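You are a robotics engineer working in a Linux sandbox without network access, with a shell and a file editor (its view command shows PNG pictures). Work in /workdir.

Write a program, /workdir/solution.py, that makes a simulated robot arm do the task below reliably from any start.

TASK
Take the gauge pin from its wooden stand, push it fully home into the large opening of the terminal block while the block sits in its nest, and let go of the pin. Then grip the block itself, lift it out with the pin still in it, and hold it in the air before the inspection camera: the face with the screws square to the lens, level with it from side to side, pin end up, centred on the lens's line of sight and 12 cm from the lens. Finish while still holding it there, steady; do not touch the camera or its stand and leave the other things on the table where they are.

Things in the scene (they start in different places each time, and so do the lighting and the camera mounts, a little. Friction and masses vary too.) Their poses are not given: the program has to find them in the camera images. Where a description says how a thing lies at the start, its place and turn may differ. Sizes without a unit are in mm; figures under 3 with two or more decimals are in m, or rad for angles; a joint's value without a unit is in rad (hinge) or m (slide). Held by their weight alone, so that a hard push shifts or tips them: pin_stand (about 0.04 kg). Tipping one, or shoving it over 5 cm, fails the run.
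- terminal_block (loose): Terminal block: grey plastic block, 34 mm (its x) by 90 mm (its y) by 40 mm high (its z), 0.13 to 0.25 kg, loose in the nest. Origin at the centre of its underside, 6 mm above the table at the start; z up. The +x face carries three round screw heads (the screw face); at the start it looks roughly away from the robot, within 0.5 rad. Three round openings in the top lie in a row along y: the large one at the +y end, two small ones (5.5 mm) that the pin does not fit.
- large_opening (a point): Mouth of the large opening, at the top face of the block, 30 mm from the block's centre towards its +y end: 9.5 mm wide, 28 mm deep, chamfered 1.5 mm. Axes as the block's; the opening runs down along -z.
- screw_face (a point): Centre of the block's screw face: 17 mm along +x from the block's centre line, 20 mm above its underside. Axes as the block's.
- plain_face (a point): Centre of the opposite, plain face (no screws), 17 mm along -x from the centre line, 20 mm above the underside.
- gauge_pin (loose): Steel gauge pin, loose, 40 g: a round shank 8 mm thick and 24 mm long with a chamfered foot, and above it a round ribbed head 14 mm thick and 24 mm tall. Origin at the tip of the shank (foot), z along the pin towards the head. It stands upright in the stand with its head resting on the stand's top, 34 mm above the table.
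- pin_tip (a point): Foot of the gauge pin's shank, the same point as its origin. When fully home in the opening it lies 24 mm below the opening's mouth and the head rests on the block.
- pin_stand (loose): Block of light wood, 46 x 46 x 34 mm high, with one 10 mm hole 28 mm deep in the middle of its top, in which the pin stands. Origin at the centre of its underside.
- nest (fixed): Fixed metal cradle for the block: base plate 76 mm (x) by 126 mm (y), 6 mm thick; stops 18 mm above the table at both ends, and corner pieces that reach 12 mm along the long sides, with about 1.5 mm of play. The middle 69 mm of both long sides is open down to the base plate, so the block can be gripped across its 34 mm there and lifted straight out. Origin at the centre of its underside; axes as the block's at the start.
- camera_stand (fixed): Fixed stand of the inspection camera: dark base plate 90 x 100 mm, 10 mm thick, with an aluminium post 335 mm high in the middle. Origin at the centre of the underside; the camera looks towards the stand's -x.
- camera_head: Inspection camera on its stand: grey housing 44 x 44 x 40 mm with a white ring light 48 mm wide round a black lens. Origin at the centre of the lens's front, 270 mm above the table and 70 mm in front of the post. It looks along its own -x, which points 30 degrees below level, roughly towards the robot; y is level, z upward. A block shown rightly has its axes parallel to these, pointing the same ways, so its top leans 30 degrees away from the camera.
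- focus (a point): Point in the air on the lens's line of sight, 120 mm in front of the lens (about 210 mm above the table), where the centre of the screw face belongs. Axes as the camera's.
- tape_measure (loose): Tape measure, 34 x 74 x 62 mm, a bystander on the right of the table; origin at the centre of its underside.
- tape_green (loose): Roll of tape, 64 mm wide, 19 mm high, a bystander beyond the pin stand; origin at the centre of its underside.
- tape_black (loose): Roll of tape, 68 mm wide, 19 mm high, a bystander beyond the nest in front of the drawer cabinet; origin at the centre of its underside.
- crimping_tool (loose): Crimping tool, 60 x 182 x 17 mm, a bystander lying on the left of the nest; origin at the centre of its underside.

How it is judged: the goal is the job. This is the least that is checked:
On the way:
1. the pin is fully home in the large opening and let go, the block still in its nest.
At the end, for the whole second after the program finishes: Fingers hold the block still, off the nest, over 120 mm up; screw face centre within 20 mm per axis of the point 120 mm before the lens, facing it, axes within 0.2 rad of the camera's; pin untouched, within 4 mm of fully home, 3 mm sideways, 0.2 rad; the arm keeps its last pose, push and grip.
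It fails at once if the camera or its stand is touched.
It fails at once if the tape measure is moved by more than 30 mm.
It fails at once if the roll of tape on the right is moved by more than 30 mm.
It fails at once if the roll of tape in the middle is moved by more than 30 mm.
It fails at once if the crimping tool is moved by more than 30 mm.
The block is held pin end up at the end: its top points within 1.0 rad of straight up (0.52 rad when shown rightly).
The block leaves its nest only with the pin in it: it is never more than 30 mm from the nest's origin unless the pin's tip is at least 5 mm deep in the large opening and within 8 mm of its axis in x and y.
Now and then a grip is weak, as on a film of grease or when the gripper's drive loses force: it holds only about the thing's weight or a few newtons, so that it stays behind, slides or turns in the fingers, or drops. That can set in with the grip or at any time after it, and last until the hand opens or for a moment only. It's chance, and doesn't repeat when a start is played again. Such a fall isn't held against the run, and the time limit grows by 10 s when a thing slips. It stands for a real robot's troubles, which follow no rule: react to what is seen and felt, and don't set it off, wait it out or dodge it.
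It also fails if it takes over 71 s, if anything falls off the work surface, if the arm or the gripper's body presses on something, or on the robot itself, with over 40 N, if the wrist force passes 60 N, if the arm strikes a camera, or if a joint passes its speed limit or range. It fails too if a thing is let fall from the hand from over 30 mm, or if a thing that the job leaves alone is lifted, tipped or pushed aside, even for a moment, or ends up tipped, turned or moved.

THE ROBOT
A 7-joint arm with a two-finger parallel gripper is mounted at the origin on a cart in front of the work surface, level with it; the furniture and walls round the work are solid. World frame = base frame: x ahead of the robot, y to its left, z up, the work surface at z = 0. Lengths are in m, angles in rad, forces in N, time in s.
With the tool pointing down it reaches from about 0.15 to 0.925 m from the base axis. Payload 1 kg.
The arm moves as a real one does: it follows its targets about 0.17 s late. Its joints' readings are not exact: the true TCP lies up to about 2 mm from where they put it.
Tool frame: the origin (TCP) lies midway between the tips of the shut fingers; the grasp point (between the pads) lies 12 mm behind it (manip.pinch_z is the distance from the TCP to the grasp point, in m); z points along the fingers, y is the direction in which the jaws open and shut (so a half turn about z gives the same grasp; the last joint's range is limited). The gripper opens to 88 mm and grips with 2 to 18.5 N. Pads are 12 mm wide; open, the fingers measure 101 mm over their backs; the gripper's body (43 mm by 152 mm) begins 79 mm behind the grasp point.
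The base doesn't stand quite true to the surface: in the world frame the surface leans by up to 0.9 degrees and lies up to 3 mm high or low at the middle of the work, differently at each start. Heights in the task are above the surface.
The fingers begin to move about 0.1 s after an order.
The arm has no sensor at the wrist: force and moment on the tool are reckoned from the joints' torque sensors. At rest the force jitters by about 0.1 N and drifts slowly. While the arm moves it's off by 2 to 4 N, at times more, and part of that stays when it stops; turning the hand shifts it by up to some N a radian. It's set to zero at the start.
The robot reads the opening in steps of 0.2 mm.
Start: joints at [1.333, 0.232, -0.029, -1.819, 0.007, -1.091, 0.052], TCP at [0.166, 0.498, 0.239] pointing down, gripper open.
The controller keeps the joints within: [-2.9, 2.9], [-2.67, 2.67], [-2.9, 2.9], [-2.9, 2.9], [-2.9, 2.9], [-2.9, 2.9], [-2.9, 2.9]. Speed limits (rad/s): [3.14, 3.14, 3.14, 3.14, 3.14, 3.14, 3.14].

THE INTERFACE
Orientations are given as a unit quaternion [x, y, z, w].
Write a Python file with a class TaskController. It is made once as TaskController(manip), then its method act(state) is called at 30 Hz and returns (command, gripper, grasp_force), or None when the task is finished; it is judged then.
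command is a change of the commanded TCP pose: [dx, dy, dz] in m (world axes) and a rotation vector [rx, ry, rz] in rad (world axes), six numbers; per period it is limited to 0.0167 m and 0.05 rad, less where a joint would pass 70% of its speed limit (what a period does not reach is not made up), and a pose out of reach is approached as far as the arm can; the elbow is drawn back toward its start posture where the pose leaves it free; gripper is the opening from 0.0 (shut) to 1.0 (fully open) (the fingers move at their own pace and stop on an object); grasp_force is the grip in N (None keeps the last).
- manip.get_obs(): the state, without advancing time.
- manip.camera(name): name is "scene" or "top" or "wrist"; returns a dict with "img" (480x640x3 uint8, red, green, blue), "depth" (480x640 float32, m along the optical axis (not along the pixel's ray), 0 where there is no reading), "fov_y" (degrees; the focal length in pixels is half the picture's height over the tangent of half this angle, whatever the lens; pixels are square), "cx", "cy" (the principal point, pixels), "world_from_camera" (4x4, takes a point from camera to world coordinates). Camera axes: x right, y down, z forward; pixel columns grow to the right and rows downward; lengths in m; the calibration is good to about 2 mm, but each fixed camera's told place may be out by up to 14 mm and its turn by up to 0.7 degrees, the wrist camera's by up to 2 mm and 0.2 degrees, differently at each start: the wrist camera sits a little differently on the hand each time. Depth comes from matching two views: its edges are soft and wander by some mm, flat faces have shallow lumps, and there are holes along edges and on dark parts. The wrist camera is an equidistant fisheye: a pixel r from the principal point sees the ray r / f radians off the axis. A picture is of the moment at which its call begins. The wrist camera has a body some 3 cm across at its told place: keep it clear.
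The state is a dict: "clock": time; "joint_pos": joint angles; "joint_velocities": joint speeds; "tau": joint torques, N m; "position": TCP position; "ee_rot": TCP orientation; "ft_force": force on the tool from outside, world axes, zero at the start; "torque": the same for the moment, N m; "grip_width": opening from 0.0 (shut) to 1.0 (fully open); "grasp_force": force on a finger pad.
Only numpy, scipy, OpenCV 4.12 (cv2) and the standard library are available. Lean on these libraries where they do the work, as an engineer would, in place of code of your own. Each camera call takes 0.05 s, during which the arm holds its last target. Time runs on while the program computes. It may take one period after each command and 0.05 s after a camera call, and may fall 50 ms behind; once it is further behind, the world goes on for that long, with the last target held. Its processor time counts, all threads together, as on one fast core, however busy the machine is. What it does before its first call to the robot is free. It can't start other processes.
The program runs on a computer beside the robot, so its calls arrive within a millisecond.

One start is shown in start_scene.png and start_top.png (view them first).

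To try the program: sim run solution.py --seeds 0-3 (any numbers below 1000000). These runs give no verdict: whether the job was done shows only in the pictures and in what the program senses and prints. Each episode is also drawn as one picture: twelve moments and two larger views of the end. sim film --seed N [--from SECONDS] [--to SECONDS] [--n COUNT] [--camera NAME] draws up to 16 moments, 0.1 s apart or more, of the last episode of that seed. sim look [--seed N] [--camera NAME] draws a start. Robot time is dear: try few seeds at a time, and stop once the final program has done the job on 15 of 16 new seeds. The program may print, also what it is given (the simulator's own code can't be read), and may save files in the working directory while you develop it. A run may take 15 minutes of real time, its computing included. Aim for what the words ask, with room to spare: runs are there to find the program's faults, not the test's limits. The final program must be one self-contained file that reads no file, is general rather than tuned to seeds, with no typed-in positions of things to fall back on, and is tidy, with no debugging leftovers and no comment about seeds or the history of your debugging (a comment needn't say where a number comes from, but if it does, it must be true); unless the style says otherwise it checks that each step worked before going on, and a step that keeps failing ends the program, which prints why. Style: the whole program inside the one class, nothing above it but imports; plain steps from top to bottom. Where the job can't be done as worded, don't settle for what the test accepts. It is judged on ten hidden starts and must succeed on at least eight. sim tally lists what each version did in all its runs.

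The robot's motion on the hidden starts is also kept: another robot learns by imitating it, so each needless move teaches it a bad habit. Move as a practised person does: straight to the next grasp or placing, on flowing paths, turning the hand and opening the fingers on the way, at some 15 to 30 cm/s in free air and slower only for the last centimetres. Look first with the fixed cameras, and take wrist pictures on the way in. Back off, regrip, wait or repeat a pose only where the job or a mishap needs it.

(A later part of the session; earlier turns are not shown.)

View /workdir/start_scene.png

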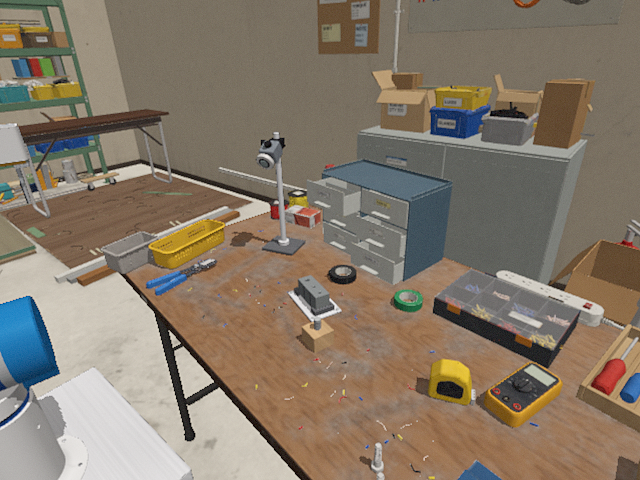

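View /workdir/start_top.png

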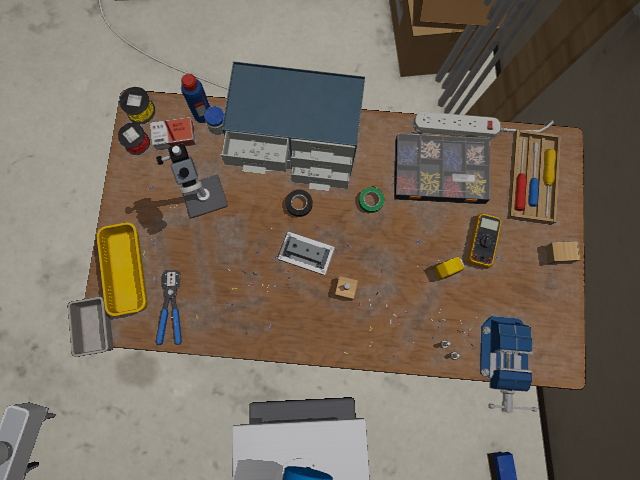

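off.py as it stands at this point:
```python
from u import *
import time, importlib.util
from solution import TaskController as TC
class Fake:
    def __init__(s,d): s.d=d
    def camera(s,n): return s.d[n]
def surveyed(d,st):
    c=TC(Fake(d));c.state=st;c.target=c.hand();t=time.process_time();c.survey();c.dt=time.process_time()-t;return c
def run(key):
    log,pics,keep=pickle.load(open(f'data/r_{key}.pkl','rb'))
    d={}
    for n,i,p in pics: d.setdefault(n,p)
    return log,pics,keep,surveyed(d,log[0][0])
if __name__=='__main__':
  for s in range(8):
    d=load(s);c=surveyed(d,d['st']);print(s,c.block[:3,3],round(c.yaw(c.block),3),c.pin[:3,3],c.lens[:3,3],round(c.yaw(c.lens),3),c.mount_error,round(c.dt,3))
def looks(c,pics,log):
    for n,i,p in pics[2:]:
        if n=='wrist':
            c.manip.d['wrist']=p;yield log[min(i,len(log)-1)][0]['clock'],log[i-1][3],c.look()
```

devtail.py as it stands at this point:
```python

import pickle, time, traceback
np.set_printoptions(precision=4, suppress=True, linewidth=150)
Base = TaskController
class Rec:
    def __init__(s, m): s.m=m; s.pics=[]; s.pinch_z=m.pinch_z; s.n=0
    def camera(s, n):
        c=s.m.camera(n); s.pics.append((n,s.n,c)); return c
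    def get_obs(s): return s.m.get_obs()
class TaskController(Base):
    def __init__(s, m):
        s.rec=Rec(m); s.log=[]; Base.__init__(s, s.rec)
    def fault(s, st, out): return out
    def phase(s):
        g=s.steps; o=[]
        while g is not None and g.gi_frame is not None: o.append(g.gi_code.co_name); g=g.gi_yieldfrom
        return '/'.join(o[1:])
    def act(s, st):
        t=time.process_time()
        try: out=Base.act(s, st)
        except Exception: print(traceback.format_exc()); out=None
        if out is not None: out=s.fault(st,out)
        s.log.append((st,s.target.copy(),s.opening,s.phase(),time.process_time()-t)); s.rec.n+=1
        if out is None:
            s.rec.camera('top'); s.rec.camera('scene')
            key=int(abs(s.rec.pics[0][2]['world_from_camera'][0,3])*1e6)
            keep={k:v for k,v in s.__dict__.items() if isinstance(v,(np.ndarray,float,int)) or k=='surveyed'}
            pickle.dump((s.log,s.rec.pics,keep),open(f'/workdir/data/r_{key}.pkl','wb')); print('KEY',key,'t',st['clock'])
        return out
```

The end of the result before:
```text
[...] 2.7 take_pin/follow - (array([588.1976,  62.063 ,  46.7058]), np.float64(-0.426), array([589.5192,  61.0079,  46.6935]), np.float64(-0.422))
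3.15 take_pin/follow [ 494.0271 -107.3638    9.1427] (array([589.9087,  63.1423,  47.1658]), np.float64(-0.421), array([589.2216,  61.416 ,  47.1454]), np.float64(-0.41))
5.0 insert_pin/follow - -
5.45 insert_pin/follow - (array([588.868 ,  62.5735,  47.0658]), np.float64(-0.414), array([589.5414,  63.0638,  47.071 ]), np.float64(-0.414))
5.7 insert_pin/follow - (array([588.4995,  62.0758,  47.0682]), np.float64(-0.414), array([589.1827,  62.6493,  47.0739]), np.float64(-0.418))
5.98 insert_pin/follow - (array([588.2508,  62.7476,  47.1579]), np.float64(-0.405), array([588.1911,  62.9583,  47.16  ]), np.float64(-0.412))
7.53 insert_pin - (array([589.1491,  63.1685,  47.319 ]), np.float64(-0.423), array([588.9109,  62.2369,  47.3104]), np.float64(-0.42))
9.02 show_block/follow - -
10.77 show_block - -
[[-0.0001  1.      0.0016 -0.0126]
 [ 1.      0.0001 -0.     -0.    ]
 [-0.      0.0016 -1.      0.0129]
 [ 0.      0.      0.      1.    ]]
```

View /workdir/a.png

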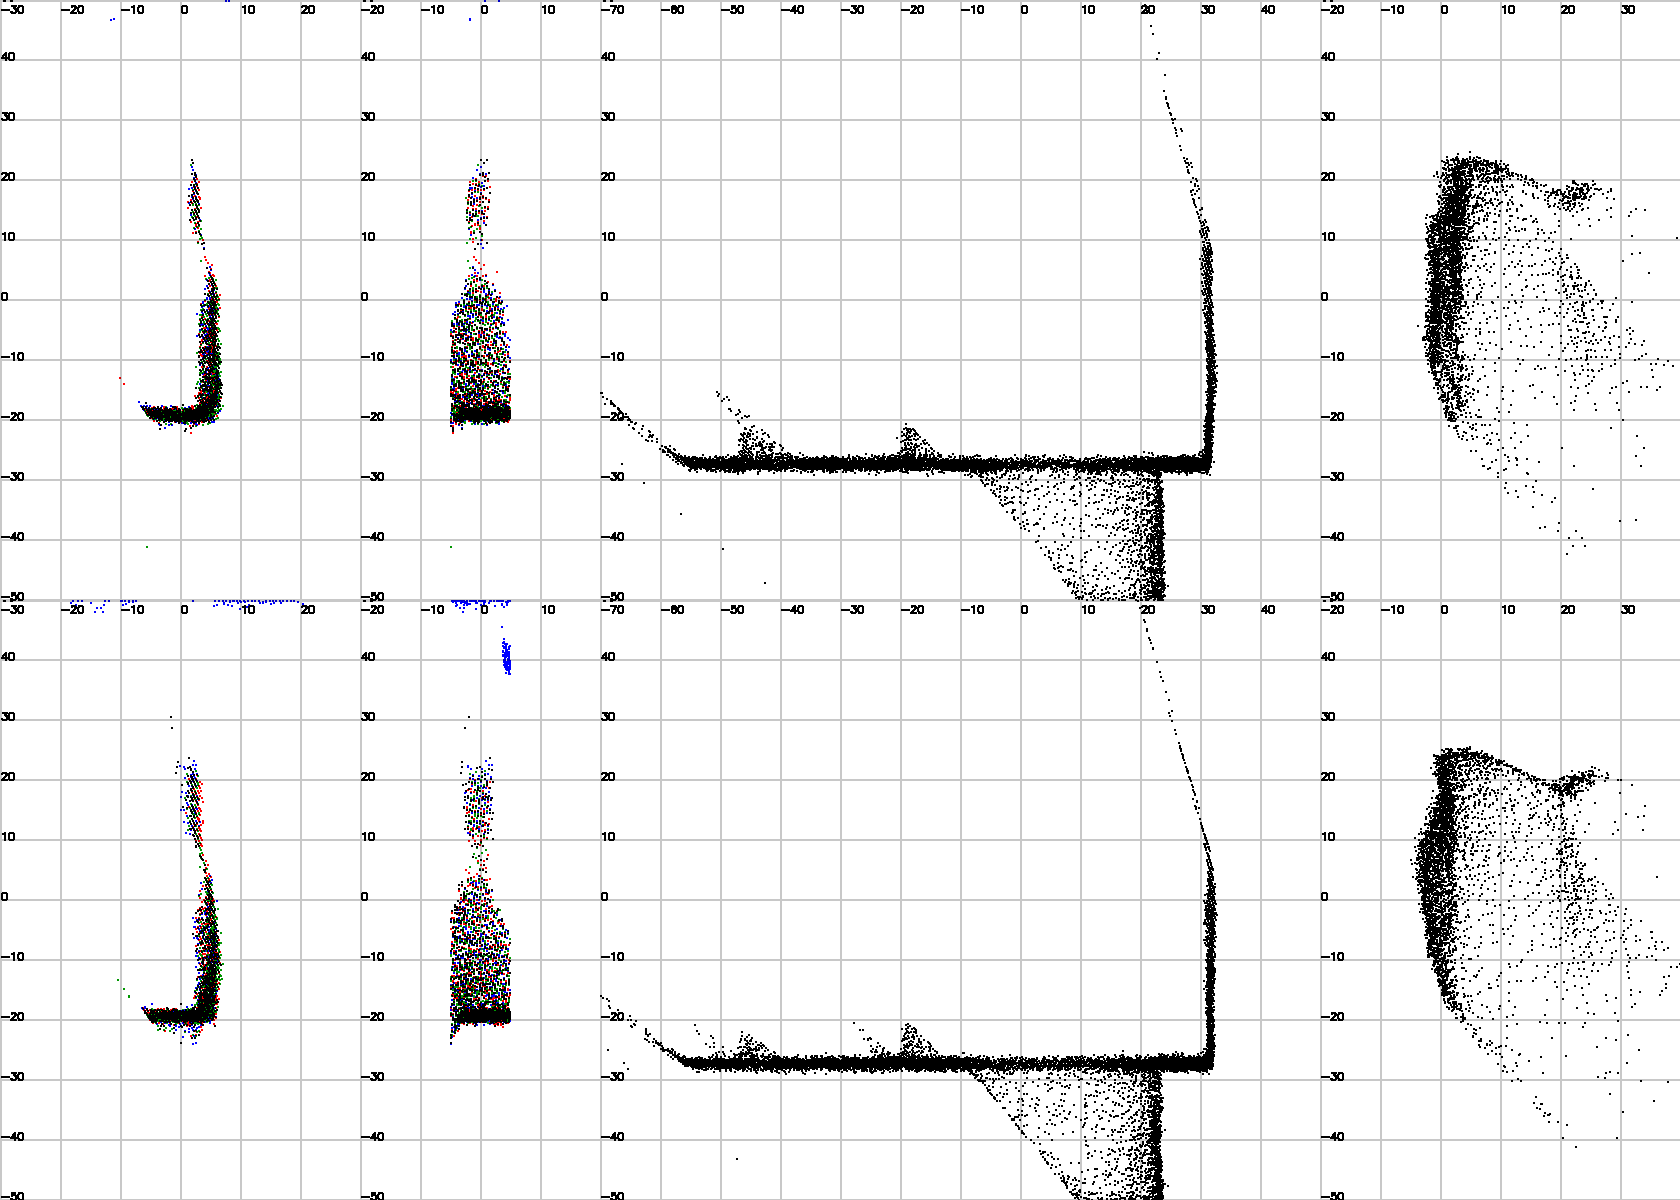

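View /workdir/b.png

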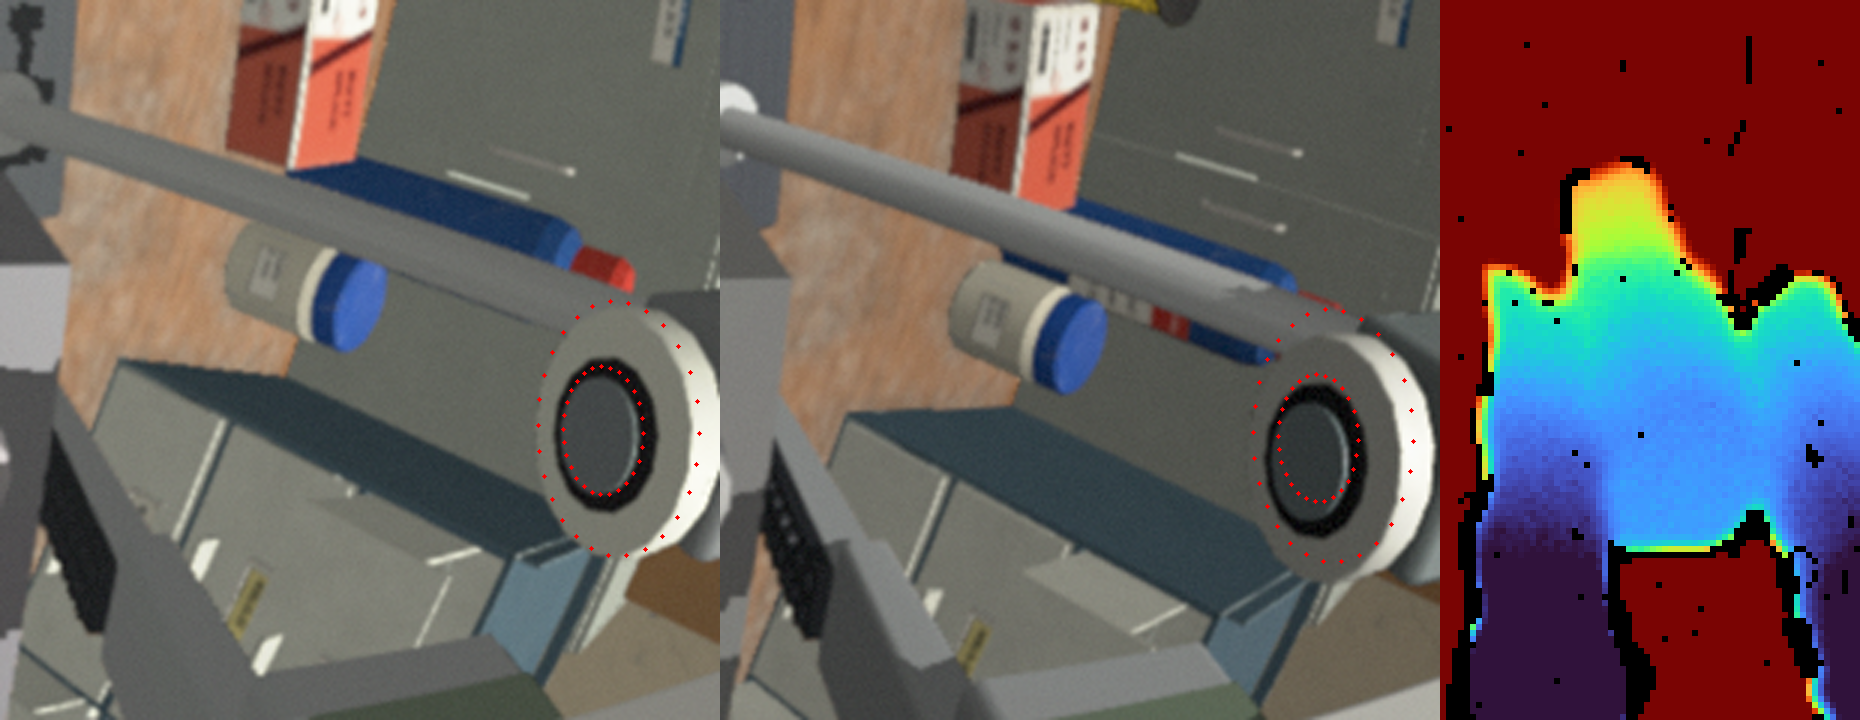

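```bash
cd /workdir; cat > solution.py <<'E'
from types import SimpleNamespace

import cv2
import numpy as np
from scipy import ndimage
from scipy.interpolate import BSpline
from scipy.optimize import least_squares
from scipy.spatial import KDTree
from scipy.spatial.transform import Rotation


class TaskController:
    """Seats the gauge pin in the terminal block and shows the block to the inspection camera.

    job() lists the steps. They are generators that yield one command a period. Poses are
    4x4 matrices, in the world frame unless said otherwise; units are m, rad, N and s.
    """

    # The robot and how it moves.
    PERIOD = 1 / 30
    SPEED = 0.28
    SOFT_SPEED = 0.04
    ACCELERATION = 0.7
    TURN_RATE = 1.0
    FULL_OPENING = 0.088
    GRIP_FORCE = 18.5
    CLEARANCE = 0.035
    ATTEMPTS = 4
    UP = np.array([0.0, 0.0, 1.0])

    # The things, each in its own frame.
    NEST_FLOOR = 0.006
    BLOCK_HALF = (0.017, 0.045)
    BLOCK_HEIGHT = 0.040
    STAND_HEIGHT = 0.034
    SHANK = 0.024
    PIN_LENGTH = 0.048
    HEAD_RADIUS = 0.007
    PIN_HOME = (0.0, 0.030, 0.016)      # the seated pin's tip, in the block
    SHOWN = (-0.137, 0.0, -0.020)       # the shown block's origin, from the lens
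    PIN_GRIP = (0.0, 0.0, 0.029)        # where the fingertips go
    BLOCK_GRIP = (0.0, 0.012, 0.012)    # near the centre of mass, between two screws
    # Sections in the y-z plane as the depth camera sees them: boxes as (centre, half size).
    PIN_SECTION = (((0.0, 0.012), (0.003, 0.012)), ((0.0, 0.036), (0.0062, 0.012)))
    BLOCK_SECTION = (((0.0, 0.020), (0.045, 0.020)), ((0.030, 0.052), (0.0062, 0.012)))

    class GiveUp(Exception):
        """The job can't go on; the message says why."""

    def __init__(self, manip):
        cv2.setNumThreads(1)
        self.manip = manip
        self.opening = self.FULL_OPENING
        self.rays = {}
        self.mount_error = np.zeros(3)
        self.survey_error = np.eye(4)
        self.steps = self.job()

    def act(self, state):
        self.state = state
        try:
            return next(self.steps), self.opening / self.FULL_OPENING, self.GRIP_FORCE
        except StopIteration:
            print("Done: the block is held before the lens with the pin home.")
        except self.GiveUp as reason:
            print(f"Stopped: {reason}.")
        return None

    # ------------------------------------------------------------------ the job

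    def job(self):
        self.target = self.hand()
        self.survey()
        self.calibrate_wrist()
        self.choose_lean()

        for attempt in range(self.ATTEMPTS):
            if attempt:
                yield from self.find_pin()
            if (yield from self.take_pin()) and (yield from self.insert_pin()) and (yield from self.release_pin()):
                break
        else:
            raise self.GiveUp("the pin could not be brought home")

        for attempt in range(self.ATTEMPTS):
            if attempt:
                yield from self.put_block_back()
                yield from self.find_block()
            if (yield from self.take_block()) and (yield from self.show_block()):
                break
        else:
            raise self.GiveUp("the block could not be held steady before the lens")

    def choose_lean(self):
        """Lean the hand away from the inspection camera as little as the work at the nest allows."""
        grips = [self.grip(self.BLOCK_GRIP, lean) for lean in np.arange(6) * 0.08]
        stations = [self.block @ self.pose(shift) for shift in ([0, 0, 0], [0, 0.018, 0.03], [0, 0.018, 0.09])]
        room = [min(self.clearance(stations @ grip).min(), self.CLEARANCE) for grip in grips]
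        self.lean = 0.08 * np.argmax(room)

    def take_pin(self):
        """Go to the pin, sighting it on the way in, and grip its head."""
        standing = self.pin[2, 2] > 0.9
        grip = self.grip(self.PIN_GRIP, self.lean) if standing else self.grip_for_fallen_pin()
        self.plan(self.pin @ grip, arrive=(0.11, 0.02), soft_end=0.012)
        sighted = not standing
        for left in (0.3, 0.18, 0.11, 0.065) if standing else ():
            if left < self.path.length or left < 0.1:
                yield from self.follow(left)
                self.opening = 0.042
                picture = self.look()
                if left > 0.15:
                    self.see_block(picture)
                sighted |= self.see_standing_pin(picture)
                self.aim(self.pin @ grip)
        if not sighted:
            yield from self.brake()
            return self.failed("the pin is not where it was expected")
        if not standing:
            self.opening = 0.026
        if not (yield from self.descend(0.04)):
            return self.failed("the fingers met something on the way to the pin")
        yield from self.close_hand()
        self.held = np.linalg.inv(grip)
        return self.holds(2 * self.HEAD_RADIUS) or self.failed("the fingers missed the pin")

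    def insert_pin(self):
        """Carry the pin over the large opening and push it down until its head bears on the block."""
        def home(spin):
            return self.block @ self.pose(self.PIN_HOME, spin * self.UP) @ np.linalg.inv(self.held)

        def lost():
            return not self.holds(2 * self.HEAD_RADIUS)

        for attempt in range(self.ATTEMPTS):
            spin = self.choose_spin(self.target, self.held)[1]
            rise = home(spin)[2, 3] + 0.065 - self.target[2, 3]
            self.plan(home(spin), leave=(0.2 * rise, rise), arrive=(0.065, 0.02), soft_end=0.03)
            for left in sorted({max(self.path.length - rise - 0.02, 0.1), 0.09, 0.05}, reverse=True):
                if not (yield from self.follow(left, lost)):
                    yield from self.brake()
                    return self.failed("the pin slipped out of the fingers")
                picture = self.look()
                if left < 0.2:
                    self.see_block(picture)
                self.see_held(picture, "pin", self.PIN_SECTION, 0.05)
                self.aim(home(spin))
            yield from self.follow(0.028, lost)
            unloaded = self.push()
            yield from self.descend(0.028, lost)
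            for _ in range(12):
                if lost():
                    return self.failed("the pin slipped out of the fingers")
                if self.push() - unloaded > 3 or self.path.done < self.path.length:
                    break
                yield self.step_to(self.pose(-0.0003 * self.UP) @ self.target)
            if self.state["position"][2] - home(spin)[2, 3] < 0.016:
                return True
            self.failed("the pin caught at the mouth of the opening")
        raise self.GiveUp("the pin does not enter the opening")

    def release_pin(self):
        """Let go, and see that the pin's head rests on the block."""
        yield from self.open_hand(0.058)
        picture = self.look()
        self.see_block(picture)
        return self.pin_is_home(picture, self.block) or self.failed("the pin is not home")

    def take_block(self):
        """Grip the block across its width, straight from the pin if the fingers already straddle it."""
        grip = self.grip(self.BLOCK_GRIP, self.lean)
        offset = np.linalg.inv(self.block @ grip) @ self.target
        self.opening = 0.058
        if offset[1, 1] > 0.995 and abs(offset[1, 3]) < 0.004:
            self.plan(self.block @ grip, arrive=(0.03,))
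        else:
            rise = max(self.block[2, 3] + 0.13 - self.target[2, 3], 0.005)
            self.plan(self.block @ grip, leave=(0.2 * rise, rise), arrive=(0.12, 0.02), soft_end=0.012)
        if not (yield from self.descend(0.06)):
            return self.failed("the fingers met something on the way to the block")
        yield from self.close_hand()
        self.held = np.linalg.inv(grip)
        return self.holds(2 * self.BLOCK_HALF[0]) or self.failed("the fingers missed the block")

    def show_block(self):
        """Lift the block out, carry it before the lens, and see that it sits still with the pin home."""
        def shown():
            return self.lens() @ self.pose(self.SHOWN) @ np.linalg.inv(self.held)

        def lost():
            return not self.holds(2 * self.BLOCK_HALF[0])

        self.plan(shown(), leave=(0.012, 0.06))
        for left in (self.path.length - 0.035, self.path.length / 2):
            if not (yield from self.follow(left, lost)) or not self.see_held(self.look(), "block",
                                                                             self.BLOCK_SECTION, 0.022):
                yield from self.brake()
                return self.failed("the grip on the block gave way")
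        for _ in range(3):
            yield from self.follow(0, lost)
            yield from self.wait(0.25)
            if lost():
                return self.failed("the block slipped out of the fingers")
            picture = self.shoot("wrist")
            if self.see_held(picture, "block", self.BLOCK_SECTION, 0.022):
                if not self.pin_is_home(picture, picture.hand @ self.held):
                    raise self.GiveUp("the pin is no longer home in the block")
                error = self.difference(self.hand(), shown())
                if np.linalg.norm(error[:3]) < 0.004 and np.linalg.norm(error[3:]) < 0.03:
                    return True
            elif self.apply(np.linalg.inv(self.held), [0, 0, 0])[2] > 0.026 or self.clearance([shown()])[0] < 0.02:
                break
            self.target = self.hand()
            self.plan(shown())
        return self.failed("the block does not sit firmly in the fingers")

    # ------------------------------------------------------------------ after a mishap

    def failed(self, what):
        print(f"{self.state['clock']:.1f} s: {what}")
        return False

    def find_pin(self):
        yield from self.stand_back(self.target[:3, 3])
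        self.look()
        yield from self.wait(0.5)
        self.look()
        raise self.GiveUp("todo")

    def choose_spin(self, hand, held):
        """The turn of the pin about its axis in the opening that suits the arm best: (cost, turn)."""
        spins = np.arange(-6, 6) * np.pi / 6
        homes = np.array([self.block @ self.pose(self.PIN_HOME, spin * self.UP) for spin in spins])
        homes = homes @ np.linalg.inv(held)
        room = np.minimum(self.clearance(homes), self.clearance(self.pose(0.06 * self.UP) @ homes))
        costs = (self.angles(hand, homes) + 1.2 * self.angles(self.block @ self.grip(self.BLOCK_GRIP, self.lean), homes)
                 + 300 * np.maximum(0.025 - room, 0))
        return costs.min(), spins[costs.argmin()]

    def put_block_back(self):
        """Set a block that is still in the fingers down where it came from, following its slide."""
        def lost():
            return not self.holds(2 * self.BLOCK_HALF[0])

        if lost():
            return
        goal = self.block @ np.linalg.inv(self.held)
        away = np.linalg.norm(self.difference(goal, self.target)[:3])
        if away > 0.005:
            self.plan(goal, arrive=(0.06, 0.015), soft_end=0.02)
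            for left in (0.12, 0.06, 0.035):
                if not (yield from self.follow(left, lost)):
                    yield from self.brake()
                    return
                self.see_held(self.look(), "block", self.BLOCK_SECTION, 0.022)
                self.aim(self.block @ np.linalg.inv(self.held))
            yield from self.descend(0.03, lost)
            yield from self.wait(0.15)
        yield from self.open_hand(0.058)

    def find_block(self):
        yield from self.stand_back(self.target[:3, 3])
        self.look()
        raise self.GiveUp("todo")

    def stand_back(self, point):
        """Bring the open, upright hand over the point, or as near to it as is safe, for a wide view."""
        views = [self.pose([point[0] - back, point[1], 0.15]) @ self.grip([0, 0, 0], 0)
                 for back in np.arange(8) * 0.03]
        self.plan(views[np.argmax(np.minimum(self.clearance(views), self.CLEARANCE))],
                  leave=(max(0.12 - self.target[2, 3], 0.002),))
        yield from self.follow(self.path.length / 2)
        self.opening = self.FULL_OPENING
        yield from self.follow()
        yield from self.wait(0.2)

    # ------------------------------------------------------------------ first look

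    def survey(self):
        """Find the table, the block, the pin, the inspection camera and the obstacles from above."""
        picture = self.shoot("top")
        x, y = picture.points[..., 0], picture.points[..., 1]
        in_reach = (x > 0.27) & (abs(y) < 0.59) & (np.hypot(x, y) < 0.9)
        self.table = np.eye(4)
        self.fit_table(picture.points[in_reach][::7])
        points = self.apply(np.linalg.inv(self.table), picture.points)
        cell, corner = 0.003, np.array([0.2, -0.6])
        relief = self.relief(points[in_reach], corner, cell, (240, 400))

        def find(name, shape, yaws, size):
            misfit, place, yaw = self.match(relief, cell, shape, yaws, size, 2.0)
            if misfit > 0.009:
                raise self.GiveUp(f"the {name} is not to be seen")
            return self.table @ self.pose([*(corner + place), 0], yaw * self.UP)

        def nest_shape(a, b):
            return 0.006 * ((abs(a) < 0.038) & (abs(b) < 0.063)) + 0.04 * ((abs(a) < 0.017) & (abs(b) < 0.045))

        def stand_shape(a, b):
            return 0.034 * ((abs(a) < 0.023) & (abs(b) < 0.023)) + 0.024 * (np.hypot(a, b) < 0.007)

        nest = find("block", nest_shape, np.linspace(-0.8, 0.8, 17), 22)
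        outline = np.vstack([self.rectangle(0.038, 0.063, 0.005), self.rectangle(*self.BLOCK_HALF, 0.046)])
        self.block = self.fit_edges(picture, nest, outline, 0.01, 0.2) @ self.pose(self.NEST_FLOOR * self.UP)
        stand = find("pin stand", stand_shape, np.arange(6) * np.pi / 12, 12)
        self.pin = self.upright_pin(self.apply(stand, (self.STAND_HEIGHT - self.SHANK) * self.UP))
        head = points[self.largest(in_reach & (points[..., 2] > 0.27) & (points[..., 2] < 0.35))]
        lens = self.find_lens(picture, head[:, :2])

        solid = np.argwhere(relief[::4, ::4, None] > 0.03 + 0.012 * np.arange(20)) * 0.012 + [*corner, 0.03]
        solid = self.apply(self.table, solid[np.linalg.norm(solid[:, :2] - head[:, :2].mean(0), axis=1) > 0.085])
        housing = np.mgrid[0:0.1:11j, -0.024:0.024:5j, -0.024:0.024:5j].reshape(3, -1).T
        post = self.apply(lens, [0.081, 0, 0]) - np.linspace(-0.025, 0.3, 33)[:, None] * self.table[:3, 2]
        obstacles = KDTree(np.vstack([solid, self.apply(lens, housing), post]))
        self.surveyed = SimpleNamespace(table=self.table, block=self.block, lens=lens, obstacles=obstacles)

    def find_lens(self, picture, head):
        """Fit the edges of the inspection camera and its stand, starting from its head's footprint."""
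        if len(head) < 150:
            raise self.GiveUp("the inspection camera is not to be seen")
        axis = np.linalg.eigh(np.cov(head.T))[1][:, 1]
        axis *= np.sign(axis @ head[0])
        stand = self.table @ self.pose([*(head.mean(0) + 0.03 * axis), 0], np.arctan2(axis[1], axis[0]) * self.UP)
        lens = self.pose([-0.07, 0, 0.27], [0, -np.pi / 6, 0])
        ring = self.apply(self.pose(turn=[0, -np.pi / 2, 0]), self.circle(0.024, 0))
        ring = ring[ring[:, 0, 2] > 0.004]
        housing = self.rectangle(0.022, 0.021, 0.02) + [0.046, 0, 0]
        outline = np.vstack([self.rectangle(0.045, 0.05, 0.007), self.circle(0.008, 0.335),
                             self.apply(lens, np.vstack([ring + [0.003, 0, 0], ring + [0.013, 0, 0], housing]))])
        return self.fit_edges(picture, stand, outline, 0.014, 0.35) @ lens

    def calibrate_wrist(self):
        """Find how far the wrist camera is off its told place from how it sees the fingers and the palm."""
        self.mount = np.eye(4)
        picture = self.shoot("wrist")
        self.mount = np.linalg.inv(self.hand()) @ picture.pose
        x, y, z = self.apply(np.linalg.inv(self.hand()), picture.points[picture.depth < 0.2]).T
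        fingers = (abs(x) < 0.012) & (abs(abs(y) - 0.048) < 0.01) & (z > -0.05) & (z < -0.005)
        middle = (np.median(y[fingers & (y > 0)]) + np.median(y[fingers & (y < 0)])) / 2
        palm = np.median(x[(abs(y) < 0.035) & (z < -0.095)])
        self.mount_error = self.mount[:3, :3].T @ np.nan_to_num([palm - 0.0204, middle, 0])

    def lens(self):
        return self.survey_error @ self.surveyed.lens

    # ------------------------------------------------------------------ seeing from the wrist

    def look(self):
        picture = self.shoot("wrist")
        points = picture.points[::8, ::8].reshape(-1, 3)
        self.fit_table(points[points[:, 0] > 0.27])
        return picture

    def see_standing_pin(self, picture):
        top = self.pin @ self.pose(self.PIN_LENGTH * self.UP)
        points = self.points_near(picture, top, 0.035)
        heights = points[(np.linalg.norm(points[..., :2], axis=-1) < 0.035) & (abs(points[..., 2]) < 0.03)][:, 2]
        if len(heights) < 200:
            return False
        found = self.fit_top(picture, self.on_table(top[:3, 3], 0, self.pin_height), (0, 0), self.HEAD_RADIUS)
        if found is not None:
            self.pin = self.upright_pin(self.apply(found, -self.PIN_LENGTH * self.UP))
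        return found is not None

    def upright_pin(self, tip):
        """The pose of a standing pin, turned like the block as far as the last joint's range allows."""
        self.pin_height = self.apply(np.linalg.inv(self.table), tip)[2] + self.PIN_LENGTH
        yaw = min(self.yaw(self.block), np.arctan2(tip[1], tip[0]) + 0.7)
        return self.on_table(tip, yaw, self.pin_height - self.PIN_LENGTH)

    def see_block(self, picture):
        """Refine the block's pose in its nest, and with it all that the top camera has placed."""
        top = self.pose(self.BLOCK_HEIGHT * self.UP)
        guess = self.on_table(self.block[:3, 3], self.yaw(self.block), self.NEST_FLOOR)
        found = self.fit_top(picture, guess @ top, self.BLOCK_HALF, 0)
        if found is None:
            return
        shift = self.difference(np.eye(4), np.linalg.inv(guess @ top) @ found)
        if np.linalg.norm(shift[:3]) < 0.002:
            shift *= 0.6  # sightings that agree are averaged
        self.block = guess @ self.pose(shift[:3], shift[3:])
        self.survey_error = self.table @ np.linalg.inv(self.surveyed.table)
        self.survey_error[:3, 3] += self.block[:3, 3] - self.apply(self.survey_error, self.surveyed.block[:3, 3])

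    def see_held(self, picture, name, section, floor):
        """Fit the held thing's section between the fingers. True if it has not moved in them."""
        def misfit(shifts, points):
            cos, sin = np.cos(shifts[..., 2:]), np.sin(shifts[..., 2:])
            y, z = points[:, 0] - pivot[0], points[:, 1] - pivot[1]
            moved = np.stack([cos * y + sin * z, cos * z - sin * y], -1) + pivot - shifts[..., None, :2]
            return np.min([self.box_distance(moved - centre, half) for centre, half in section], axis=0)

        def fit(start):
            result = least_squares(misfit, start, args=(points,), loss="cauchy", f_scale=0.001,
                                   x_scale=[0.001, 0.001, 0.03], ftol=1e-3, max_nfev=15)
            return np.mean(abs(result.fun) < 0.0015), tuple(result.x)

        thing = picture.hand @ self.held
        pivot = self.apply(np.linalg.inv(self.held), [0, 0, -self.manip.pinch_z])[1:]
        smooth = cv2.morphologyEx(np.nan_to_num(picture.depth), cv2.MORPH_GRADIENT, np.ones((3, 3))) < 0.006
        points = picture.points[smooth & (picture.depth > 0.08) & (picture.depth < 0.26)]
        points = points[self.apply(np.linalg.inv(self.table), points)[:, 2] > floor]
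        points = self.apply(np.linalg.inv(thing), points)
        points = points[(abs(points[:, 0]) < 0.002) & (np.linalg.norm(points[:, 1:] - pivot, axis=1) < 0.068), 1:]
        if len(points) < 60:
            return False
        points = points[::1 + len(points) // 300]
        share, shift = fit(np.zeros(3))
        if share < 0.8:
            starts = np.mgrid[-0.009:0.009:7j, -0.027:0.009:13j, -1.3:1.3:27j].reshape(3, -1).T
            costs = np.minimum(abs(misfit(starts, points[::3])), 0.004).sum(1)
            share, shift = max((share, shift), fit(starts[costs.argmin()]))
        if share < 0.6:
            return False
        if np.hypot(*shift[:2]) < 0.0025 and abs(shift[2]) < 0.06:
            return True
        self.held = self.held @ self.pose([0, *pivot], [shift[2], 0, 0]) @ self.pose([0, *(shift[:2] - pivot)])
        return self.failed(f"the {name} moved {1000 * np.hypot(*shift[:2]):.0f} mm and {abs(shift[2]):.2f} rad in the fingers")

    def pin_is_home(self, picture, block):
        top = block @ self.pose(self.PIN_HOME) @ self.pose(self.PIN_LENGTH * self.UP)
        points = self.points_near(picture, top, 0.01)
        heights = points[(np.linalg.norm(points[..., :2], axis=-1) < 0.004) & (abs(points[..., 2]) < 0.03)][:, 2]
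        return len(heights) > 30 and abs(np.median(heights)) < 0.0025

    # ------------------------------------------------------------------ pictures

    def shoot(self, name):
        """A picture with a world point for each pixel, NaN where there is no depth."""
        shot = self.manip.camera(name)
        rows, columns = shot["depth"].shape
        picture = SimpleNamespace(image=shot["img"], fisheye=name == "wrist", pose=shot["world_from_camera"],
                                  focal=rows / 2 / np.tan(np.radians(shot["fov_y"]) / 2),
                                  centre=np.array([shot["cx"], shot["cy"]]))
        if name not in self.rays:
            xy = (np.dstack(np.meshgrid(np.arange(columns), np.arange(rows))) - picture.centre) / picture.focal
            if picture.fisheye:
                angle = np.hypot(xy[..., :1], xy[..., 1:]) + 1e-9
                xy *= np.tan(angle) / angle
            self.rays[name] = np.dstack([xy, np.ones((rows, columns))]).astype(np.float32)
        if name == "wrist":
            picture.hand = picture.pose @ np.linalg.inv(self.mount)
            picture.pose = picture.pose @ self.pose(-self.mount_error)
        picture.depth = np.where(shot["depth"] > 0, shot["depth"], np.float32(np.nan))
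        picture.points = cv2.transform(self.rays[name] * picture.depth[..., None], picture.pose[:3])
        return picture

    def project(self, picture, points):
        local = self.apply(np.linalg.inv(picture.pose), points)
        radius = np.linalg.norm(local[..., :2], axis=-1, keepdims=True) + 1e-9
        scale = np.arctan2(radius, local[..., 2:]) / radius if picture.fisheye else 1 / local[..., 2:]
        return picture.centre + picture.focal * scale * local[..., :2]

    def points_near(self, picture, frame, size, stride=1):
        """The patch of the picture round a frame's origin, as points in that frame."""
        corners = np.mgrid[-1:2, -1:2, -1:2].reshape(3, -1).T * [size, size, 0.02]
        pixels = self.project(picture, self.apply(frame, corners))
        (left, upper), (right, lower) = np.maximum([pixels.min(0), pixels.max(0)], 0).astype(int)
        return self.apply(np.linalg.inv(frame), picture.points[upper:lower:stride, left:right:stride])

    def fit_table(self, points):
        points = points[abs(self.apply(np.linalg.inv(self.table), points)[:, 2]) < 0.04]
        if len(points) < 600:
            return
        for _ in range(8):
            terms = np.c_[points[:, :2], np.ones(len(points))]
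            plane = np.linalg.lstsq(terms, points[:, 2], rcond=None)[0]
            misfit = points[:, 2] - terms @ plane
            points = points[abs(misfit) < 2.2 * misfit.std()]
        self.table = self.pose([0, 0, plane[2]], [plane[1], -plane[0], 0])

    def fit_top(self, picture, guess, half, radius):
        """Place a flat top, a rectangle or a disc, in the guess's plane; None if it is not seen there.

        Points in that plane belong inside its outline, and rays that pass through the plane outside.
        """
        def distance(xy, shift):
            cos, sin = np.cos(shift[2]), np.sin(shift[2])
            return self.box_distance((xy - shift[:2]) @ [[cos, -sin], [sin, cos]], half) - radius

        def misfit(shift):
            return np.r_[np.maximum(distance(face, shift) + 0.001, 0),
                         np.minimum(distance(beside, shift) - 0.001, 0), 0.001 * shift[2]]

        points = self.points_near(picture, guess, max(half) + radius + 0.035, 1 if radius else 2)
        level = (abs(points[..., 2]) < 0.003) & (distance(points[..., :2], np.zeros(3)) < 0.035)
        face = points[self.largest(ndimage.binary_opening(level))][:, :2].astype(np.float32)
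        if len(face) < 20:
            return None
        seen = cv2.contourArea(cv2.convexHull(face)) / (4 * np.prod(half) + np.pi * radius ** 2)
        if not (0.45 if radius else 0.8) < seen < 1.4:
            return None
        eye = self.apply(np.linalg.inv(guess), picture.pose[:3, 3])
        below = points[points[..., 2] < -0.003]
        beside = (eye + (below - eye) * eye[2] / (eye[2] - below[:, 2:]))[:, :2]
        start = np.r_[cv2.minAreaRect(face)[0], 0]
        face = face[distance(face, start) > -0.004]
        beside = beside[abs(distance(beside, start)) < 0.005]
        shift = least_squares(misfit, start, x_scale=[0.001, 0.001, 0.03], ftol=1e-3, max_nfev=10).x
        return guess @ self.pose([*shift[:2], 0], shift[2] * self.UP)

    def fit_edges(self, picture, pose, outline, reach, turn):
        """Slide and turn an outline on the table until it lies on the picture's colour edges."""
        def moved(shift):
            return pose @ self.pose([*shift[:2], 0], shift[2] * self.UP)

        shifts = np.mgrid[-6:7, -6:7, -6:7].reshape(3, -1).T / 6 * [reach, reach, turn]
        for _ in range(3):
            pixels, ahead = self.project(picture, self.apply(pose, outline)).transpose(1, 0, 2)
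            normals = (ahead - pixels)[:, ::-1] * [1, -1] / np.linalg.norm(ahead - pixels, axis=1, keepdims=True)
            rates = [((self.project(picture, self.apply(moved(nudge), outline[:, 0])) - pixels) * normals).sum(1) / 1e-4
                     for nudge in 1e-4 * np.eye(3)]
            quarter_pixels = np.rint(4 * shifts @ rates).astype(int)
            span = abs(quarter_pixels).max() + 10
            lines = pixels[:, None] + normals[:, None] * np.arange(-span, span + 1)[:, None] / 4
            colours = np.log(cv2.remap(picture.image, lines.astype(np.float32), None, cv2.INTER_LINEAR) + 12.0)
            contrast = np.linalg.norm(ndimage.gaussian_filter1d(colours, 2.5, axis=1, order=1), axis=2)
            contrast /= contrast + 0.07
            pose = moved(shifts[contrast[np.arange(len(outline)), quarter_pixels + span].sum(1).argmax()])
            shifts = shifts / 2.5
        return pose

    @staticmethod
    def relief(points, corner, cell, shape):
        """A map of the points' heights."""
        index = np.rint((points[:, :2] - corner) / cell).astype(int)
        inside = ((index >= 0) & (index < shape)).all(1) & (points[:, 2] > -0.03)
        index = np.ravel_multi_index(index[inside].T, shape)
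        total, count = (cv2.GaussianBlur(np.bincount(index, weights, np.prod(shape)).reshape(shape), (0, 0), 0.9)
                        for weights in (points[inside, 2], np.ones(len(index))))
        return (total / (count + 1e-3)).astype(np.float32)

    @staticmethod
    def match(relief, cell, shape, yaws, size, blur):
        """Where a height function fits a map best: (rms misfit, place, yaw)."""
        a, b = np.mgrid[-size:size + 1, -size:size + 1] * cell
        matches = []
        for yaw in yaws:
            model = shape(a * np.cos(yaw) + b * np.sin(yaw), b * np.cos(yaw) - a * np.sin(yaw))
            model = cv2.GaussianBlur(model.astype(np.float32), (0, 0), blur)
            misfit, _, place, _ = cv2.minMaxLoc(cv2.matchTemplate(relief, model, cv2.TM_SQDIFF))
            matches.append((np.sqrt(misfit / model.size), (np.array(place[::-1]) + size) * cell, yaw))
        return min(matches, key=lambda match: match[0])

    @staticmethod
    def largest(mask):
        """The largest connected part of a mask."""
        labels, count = ndimage.label(mask)
        return labels == 1 + np.argmax(np.bincount(labels.ravel())[1:]) if count else mask

    # ------------------------------------------------------------------ the hand

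    def hand(self):
        return self.pose(self.state["position"], Rotation.from_quat(self.state["ee_rot"]).as_rotvec())

    def width(self):
        return self.state["grip_width"] * self.FULL_OPENING

    def push(self):
        return self.state["ft_force"][2]

    def holds(self, thickness):
        return abs(self.width() - thickness) < 0.0035

    def grip(self, point, lean):
        """The hand's pose on a thing: from above, jaws along the thing's x, leaning towards its -y."""
        return self.pose(point, [lean, 0, 0]) @ self.pose(turn=np.pi * np.sqrt([0.5, 0.5, 0]))

    def close_hand(self):
        yield from self.wait(0.07)
        self.opening = 0.0
        widths = []
        while len(widths) < 7 or (np.ptp(widths[-3:]) > 0.0003 and len(widths) < 45):
            yield np.zeros(6)
            widths.append(self.width())

    def open_hand(self, opening):
        self.opening = opening
        for _ in range(45):
            if self.width() > 0.75 * opening:
                return
            yield np.zeros(6)
        raise self.GiveUp("the fingers do not open")

    # ------------------------------------------------------------------ moving

    def plan(self, goal, leave=(), arrive=(), soft_end=0.0):
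        """Lay one smooth path to the goal, bowed towards the robot if an obstacle calls for it.

        leave and arrive are the heights of the spline's control points over its two ends;
        the hand turns only between them, and goes softly for the last soft_end of the way.
        """
        start, up = self.target, self.table[:3, 2]
        first = [start[:3, 3] + height * up for height in (0, *leave)]
        last = [goal[:3, 3] + height * up for height in (*arrive, 0)]
        middle = (first[-1] + last[0]) / 2
        inward = -middle * [1, 1, 0] / np.hypot(*middle[:2])
        turn = self.difference(start, goal)[3:]
        routes = []
        for bow in np.arange(6) * 0.04:
            controls = np.array([*first, middle + bow * inward, *last] if bow or len(first + last) < 3 else first + last)
            knots = np.r_[0, 0, np.linspace(0, 1, len(controls) - 1), 1, 1]
            points = BSpline(knots, controls, 2)(np.linspace(0, 1, 201))
            along = np.r_[0, np.cumsum(np.linalg.norm(np.diff(points, axis=0), axis=1) + 1e-6)]
            steady = [min(0.5 * max(heights, default=0), 0.35 * along[-1]) for heights in (leave, arrive)]
            share = np.clip((along - steady[0]) / (along[-1] - sum(steady)), 0, 1)
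            share = share ** 2 * (3 - 2 * share)
            hands = np.tile(np.eye(4), (41, 1, 1))
            hands[:, :3, :3] = Rotation.from_rotvec(share[::5, None] * turn).as_matrix() @ start[:3, :3]
            hands[:, :3, 3] = points[::5]
            room = self.clearance(hands)
            routes.append((room.min(), points, along, share))
            if room.min() > min(1.5 * self.CLEARANCE, 0.8 * room[0], 0.8 * room[-1]):
                break
        room, points, along, share = max(routes, key=lambda route: route[0] - 0.05 * route[2][-1])

        bend = np.linalg.norm(np.gradient(np.gradient(points, along, axis=0), along, axis=0), axis=1)
        speeds = np.clip(np.sqrt(1.5 * self.ACCELERATION / (bend + 1e-9)), 0.02, self.SPEED)
        speeds[along > along[-1] - soft_end] = self.SOFT_SPEED
        speeds[-1] = 0.01
        speeds = np.minimum(speeds, self.TURN_RATE / (np.linalg.norm(turn) * abs(np.gradient(share, along)) + 1e-9))
        braking = np.minimum.accumulate((speeds ** 2 + self.ACCELERATION * along)[::-1])[::-1]
        speeds = np.sqrt(braking - self.ACCELERATION * along)
        self.path = SimpleNamespace(start=start, goal=goal, points=points, along=along, turn=turn, share=share,
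                                    speeds=speeds, length=along[-1], done=0.0, speed=0.0, shifts=np.zeros((3, 6)),
                                    room=room, bows=len(routes))

    def aim(self, goal):
        """Move the path's end; follow() eases into the change."""
        self.path.shifts[0] = self.difference(self.path.goal, goal)

    def follow(self, left=0.0, stop=lambda: False):
        """Go along the path until only `left` of it remains. False if stop() cut that short."""
        while self.path.done < self.path.length - left:
            if stop():
                return False
            yield self.advance(self.ACCELERATION)
        return True

    def descend(self, left, stop=lambda: False):
        """Finish the path, feeling for contact over its last part. False if it was cut short."""
        yield from self.follow(left, stop)
        unloaded = self.push()
        if (yield from self.follow(0, lambda: stop() or self.push() - unloaded > 6)):
            return True
        yield self.step_to(self.hand())
        return False

    def brake(self):
        while self.path.speed > 0.05 and self.path.done < self.path.length:
            yield self.advance(-2 * self.ACCELERATION)

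    def wait(self, seconds):
        for _ in range(round(seconds / self.PERIOD)):
            yield np.zeros(6)

    def advance(self, acceleration):
        path = self.path
        path.speed = min(path.speed + acceleration * self.PERIOD, np.interp(path.done, path.along, path.speeds))
        path.done += path.speed * self.PERIOD
        path.shifts[1:] += 0.4 * (path.shifts[:2] - path.shifts[1:])
        turn = path.turn * np.interp(path.done, path.along, path.share)
        pose = self.pose(turn=path.shifts[2, 3:]) @ self.pose(turn=turn) @ path.start
        pose[:3, 3] = path.shifts[2, :3] + [np.interp(path.done, path.along, axis) for axis in path.points.T]
        return self.step_to(pose)

    def step_to(self, pose):
        """The command that moves the target to the pose, or as far as one period allows."""
        command = self.difference(self.target, pose)
        command /= max(1, np.linalg.norm(command[:3]) / 0.016, np.linalg.norm(command[3:]) / 0.045)
        point = self.target[:3, 3] + command[:3]
        self.target = self.pose(turn=command[3:]) @ self.target
        self.target[:3, 3] = point
        return command

    def clearance(self, hands):
        """For each hand pose, the gap from palm, wrist camera and wrist to the nearest obstacle.

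        It is nil where a wrist joint, reckoned with the elbow straight up, would be near its limit.
        """
        hands = np.asarray(hands)
        palm = [[0, y, z, 0.026] for y in np.linspace(-0.056, 0.056, 5) for z in (-0.11, -0.15)]
        stem = [[0, 0, z, 0.026] for z in (-0.19, -0.22, -0.25, -0.29)]
        balls = np.array([*palm, [*self.mount[:3, 3], 0.024], *stem])
        centres = hands[:, None, :3, 3] + balls[:, :3] @ hands[:, :3, :3].transpose(0, 2, 1)
        wrist = centres[:, -1]
        reach = wrist - 0.23 * self.UP
        span = np.linalg.norm(reach, axis=1)
        upper_arm, forearm = 0.527, 0.471
        pitch = (np.arccos(reach[:, 2] / span)
                 + np.arccos(np.clip((span ** 2 + forearm ** 2 - upper_arm ** 2) / (2 * span * forearm), -1, 1)))
        arm = Rotation.from_euler("ZY", np.c_[np.arctan2(reach[:, 1], reach[:, 0]), pitch])
        joints = (arm.inv() * Rotation.from_matrix(hands[:, :3, :3] * [-1, -1, 1])).as_euler("ZYZ")
        arm = (arm * Rotation.from_euler("Z", joints[:, :1])).as_matrix()
        motor = np.array([[0, 0.03, 0, 0.03], [0, 0.06, 0, 0.032], [0, 0.035, -0.05, 0.025], [0, 0.035, -0.1, 0.025]])
        centres = np.hstack([centres, wrist[:, None] + motor[:, :3] @ arm.transpose(0, 2, 1)])
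        gaps = self.surveyed.obstacles.query(self.apply(np.linalg.inv(self.survey_error), centres),
                                             distance_upper_bound=0.1)[0]
        gaps = (np.minimum(gaps, 0.1) - np.r_[balls[:, 3], motor[:, 3]]).min(1)
        return np.where(abs(joints).max(1) < 2.7, gaps, np.minimum(gaps, 0))

    # ------------------------------------------------------------------ geometry

    def on_table(self, point, yaw, height):
        """An upright pose over the point, at a height above the table."""
        return self.table @ self.pose([*self.apply(np.linalg.inv(self.table), point)[:2], height], yaw * self.UP)

    @staticmethod
    def pose(point=(0, 0, 0), turn=(0, 0, 0)):
        matrix = np.eye(4)
        matrix[:3, :3] = cv2.Rodrigues(np.array(turn, float))[0]
        matrix[:3, 3] = point
        return matrix

    @staticmethod
    def apply(pose, points):
        return np.asarray(points) @ pose[:3, :3].T + pose[:3, 3]

    @staticmethod
    def difference(start, end):
        """The shift and the rotation vector that take one pose to another."""
        return np.r_[end[:3, 3] - start[:3, 3], Rotation.from_matrix(end[:3, :3] @ start[:3, :3].T).as_rotvec()]

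    @staticmethod
    def angles(start, ends):
        return Rotation.from_matrix(np.asarray(ends)[:, :3, :3] @ start[:3, :3].T).magnitude()

    @staticmethod
    def yaw(pose):
        return np.arctan2(pose[1, 0], pose[0, 0])

    @staticmethod
    def box_distance(points, half):
        """Signed distance from a box round the origin, negative inside."""
        beyond = abs(points) - half
        return np.linalg.norm(np.maximum(beyond, 0), axis=-1) + np.minimum(beyond.max(axis=-1), 0)

    @staticmethod
    def rectangle(half_x, half_y, height):
        """An outline: pairs of close points along the edges."""
        corners = np.array([[-1, -1, 1], [1, -1, 1], [1, 1, 1], [-1, 1, 1]]) * [half_x, half_y, height]
        shares = np.linspace(0.05, 0.95, 18)[:, None] + [0, 0.01]
        return np.vstack([a + (b - a) * shares[..., None] for a, b in zip(corners, np.roll(corners, -1, 0))])

    @staticmethod
    def circle(radius, height):
        """An outline: pairs of close points along the rim."""
        angles = np.linspace(0, 2 * np.pi, 28, endpoint=False)[:, None] + [0, 0.01]
        return np.dstack([radius * np.cos(angles), radius * np.sin(angles), np.full_like(angles, height)])
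E
python3 - <<'E'
s=open('solution.py').read()
s=s.replace('''        points = self.points_near(picture, top, 0.035)
        heights = points[(np.linalg.norm(points[..., :2], axis=-1) < 0.035) & (abs(points[..., 2]) < 0.03)][:, 2]
        if len(heights) < 200:
            return False
''','')
open('solution.py','w').write(s)
s=open('off.py').read().replace("c.survey();","c.survey();c.calibrate_wrist();c.choose_lean();");open('off.py','w').write(s)
s=open('devtail.py').read().replace("    def phase(s):","""    def plan(s,*a,**k):
        Base.plan(s,*a,**k); s.rooms=getattr(s,'rooms',[])+[(round(s.path.room*1e3),s.path.bows)]
    def phase(s):""").replace("'t',st['clock'])","'t',st['clock'],'lean',s.lean,'rooms',s.rooms)");open('devtail.py','w').write(s)
E
cat > v.py <<'E'
from off import *
for s in range(8):
    d=load(s);c=surveyed(d,d['st']);o=[]
    def P(g,**k):
        t=time.process_time();c.plan(g,**k);o.append((round(c.path.room*1e3),c.path.bows,round(float(c.path.length),2),round(time.process_time()-t,3)));c.target=g
    g=c.grip(c.PIN_GRIP,c.lean);P(c.pin@g,arrive=(.11,.02))
    sp=c.choose_spin(c.target,np.linalg.inv(g))
    P(c.block@c.pose(c.PIN_HOME)@g,leave=(.015,.077),arrive=(.065,.02));g=c.grip(c.BLOCK_GRIP,c.lean);P(c.block@g,arrive=(.03,));P(c.lens()@c.pose(c.SHOWN)@g,leave=(.012,.06))
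    print(s,c.lean,sp[1],round(c.dt,2),o)
E
OMP_NUM_THREADS=1 python3 v.py
```

```text
0 0.0 0.0 0.14 [(68, 1, 0.9, 0.001), (68, 1, 0.46, 0.002), (60, 1, 0.04, 0.001), (60, 1, 0.27, 0.001)]
1 0.0 0.0 0.13 [(68, 1, 0.9, 0.001), (68, 1, 0.47, 0.002), (60, 1, 0.04, 0.003), (60, 2, 0.34, 0.003)]
2 0.0 0.0 0.11 [(68, 1, 0.77, 0.001), (68, 1, 0.31, 0.001), (60, 1, 0.04, 0.001), (60, 1, 0.32, 0.001)]
3 0.0 0.0 0.11 [(68, 1, 0.9, 0.001), (68, 1, 0.3, 0.001), (60, 1, 0.04, 0.001), (60, 1, 0.34, 0.001)]
4 0.32 0.0 0.11 [(68, 1, 0.98, 0.001), (38, 6, 0.5, 0.007), (48, 1, 0.04, 0.001), (46, 1, 0.26, 0.001)]
5 0.0 0.0 0.12 [(68, 1, 0.86, 0.002), (68, 1, 0.45, 0.001), (60, 1, 0.04, 0.001), (60, 1, 0.3, 0.001)]
6 0.4 0.0 0.12 [(68, 1, 0.81, 0.002), (44, 1, 0.39, 0.002), (51, 1, 0.04, 0.002), (0, 6, 0.18, 0.008)]
7 0.32 0.0 0.13 [(68, 1, 0.86, 0.002), (42, 6, 0.43, 0.009), (55, 1, 0.04, 0.002), (55, 1, 0.19, 0.002)]
```

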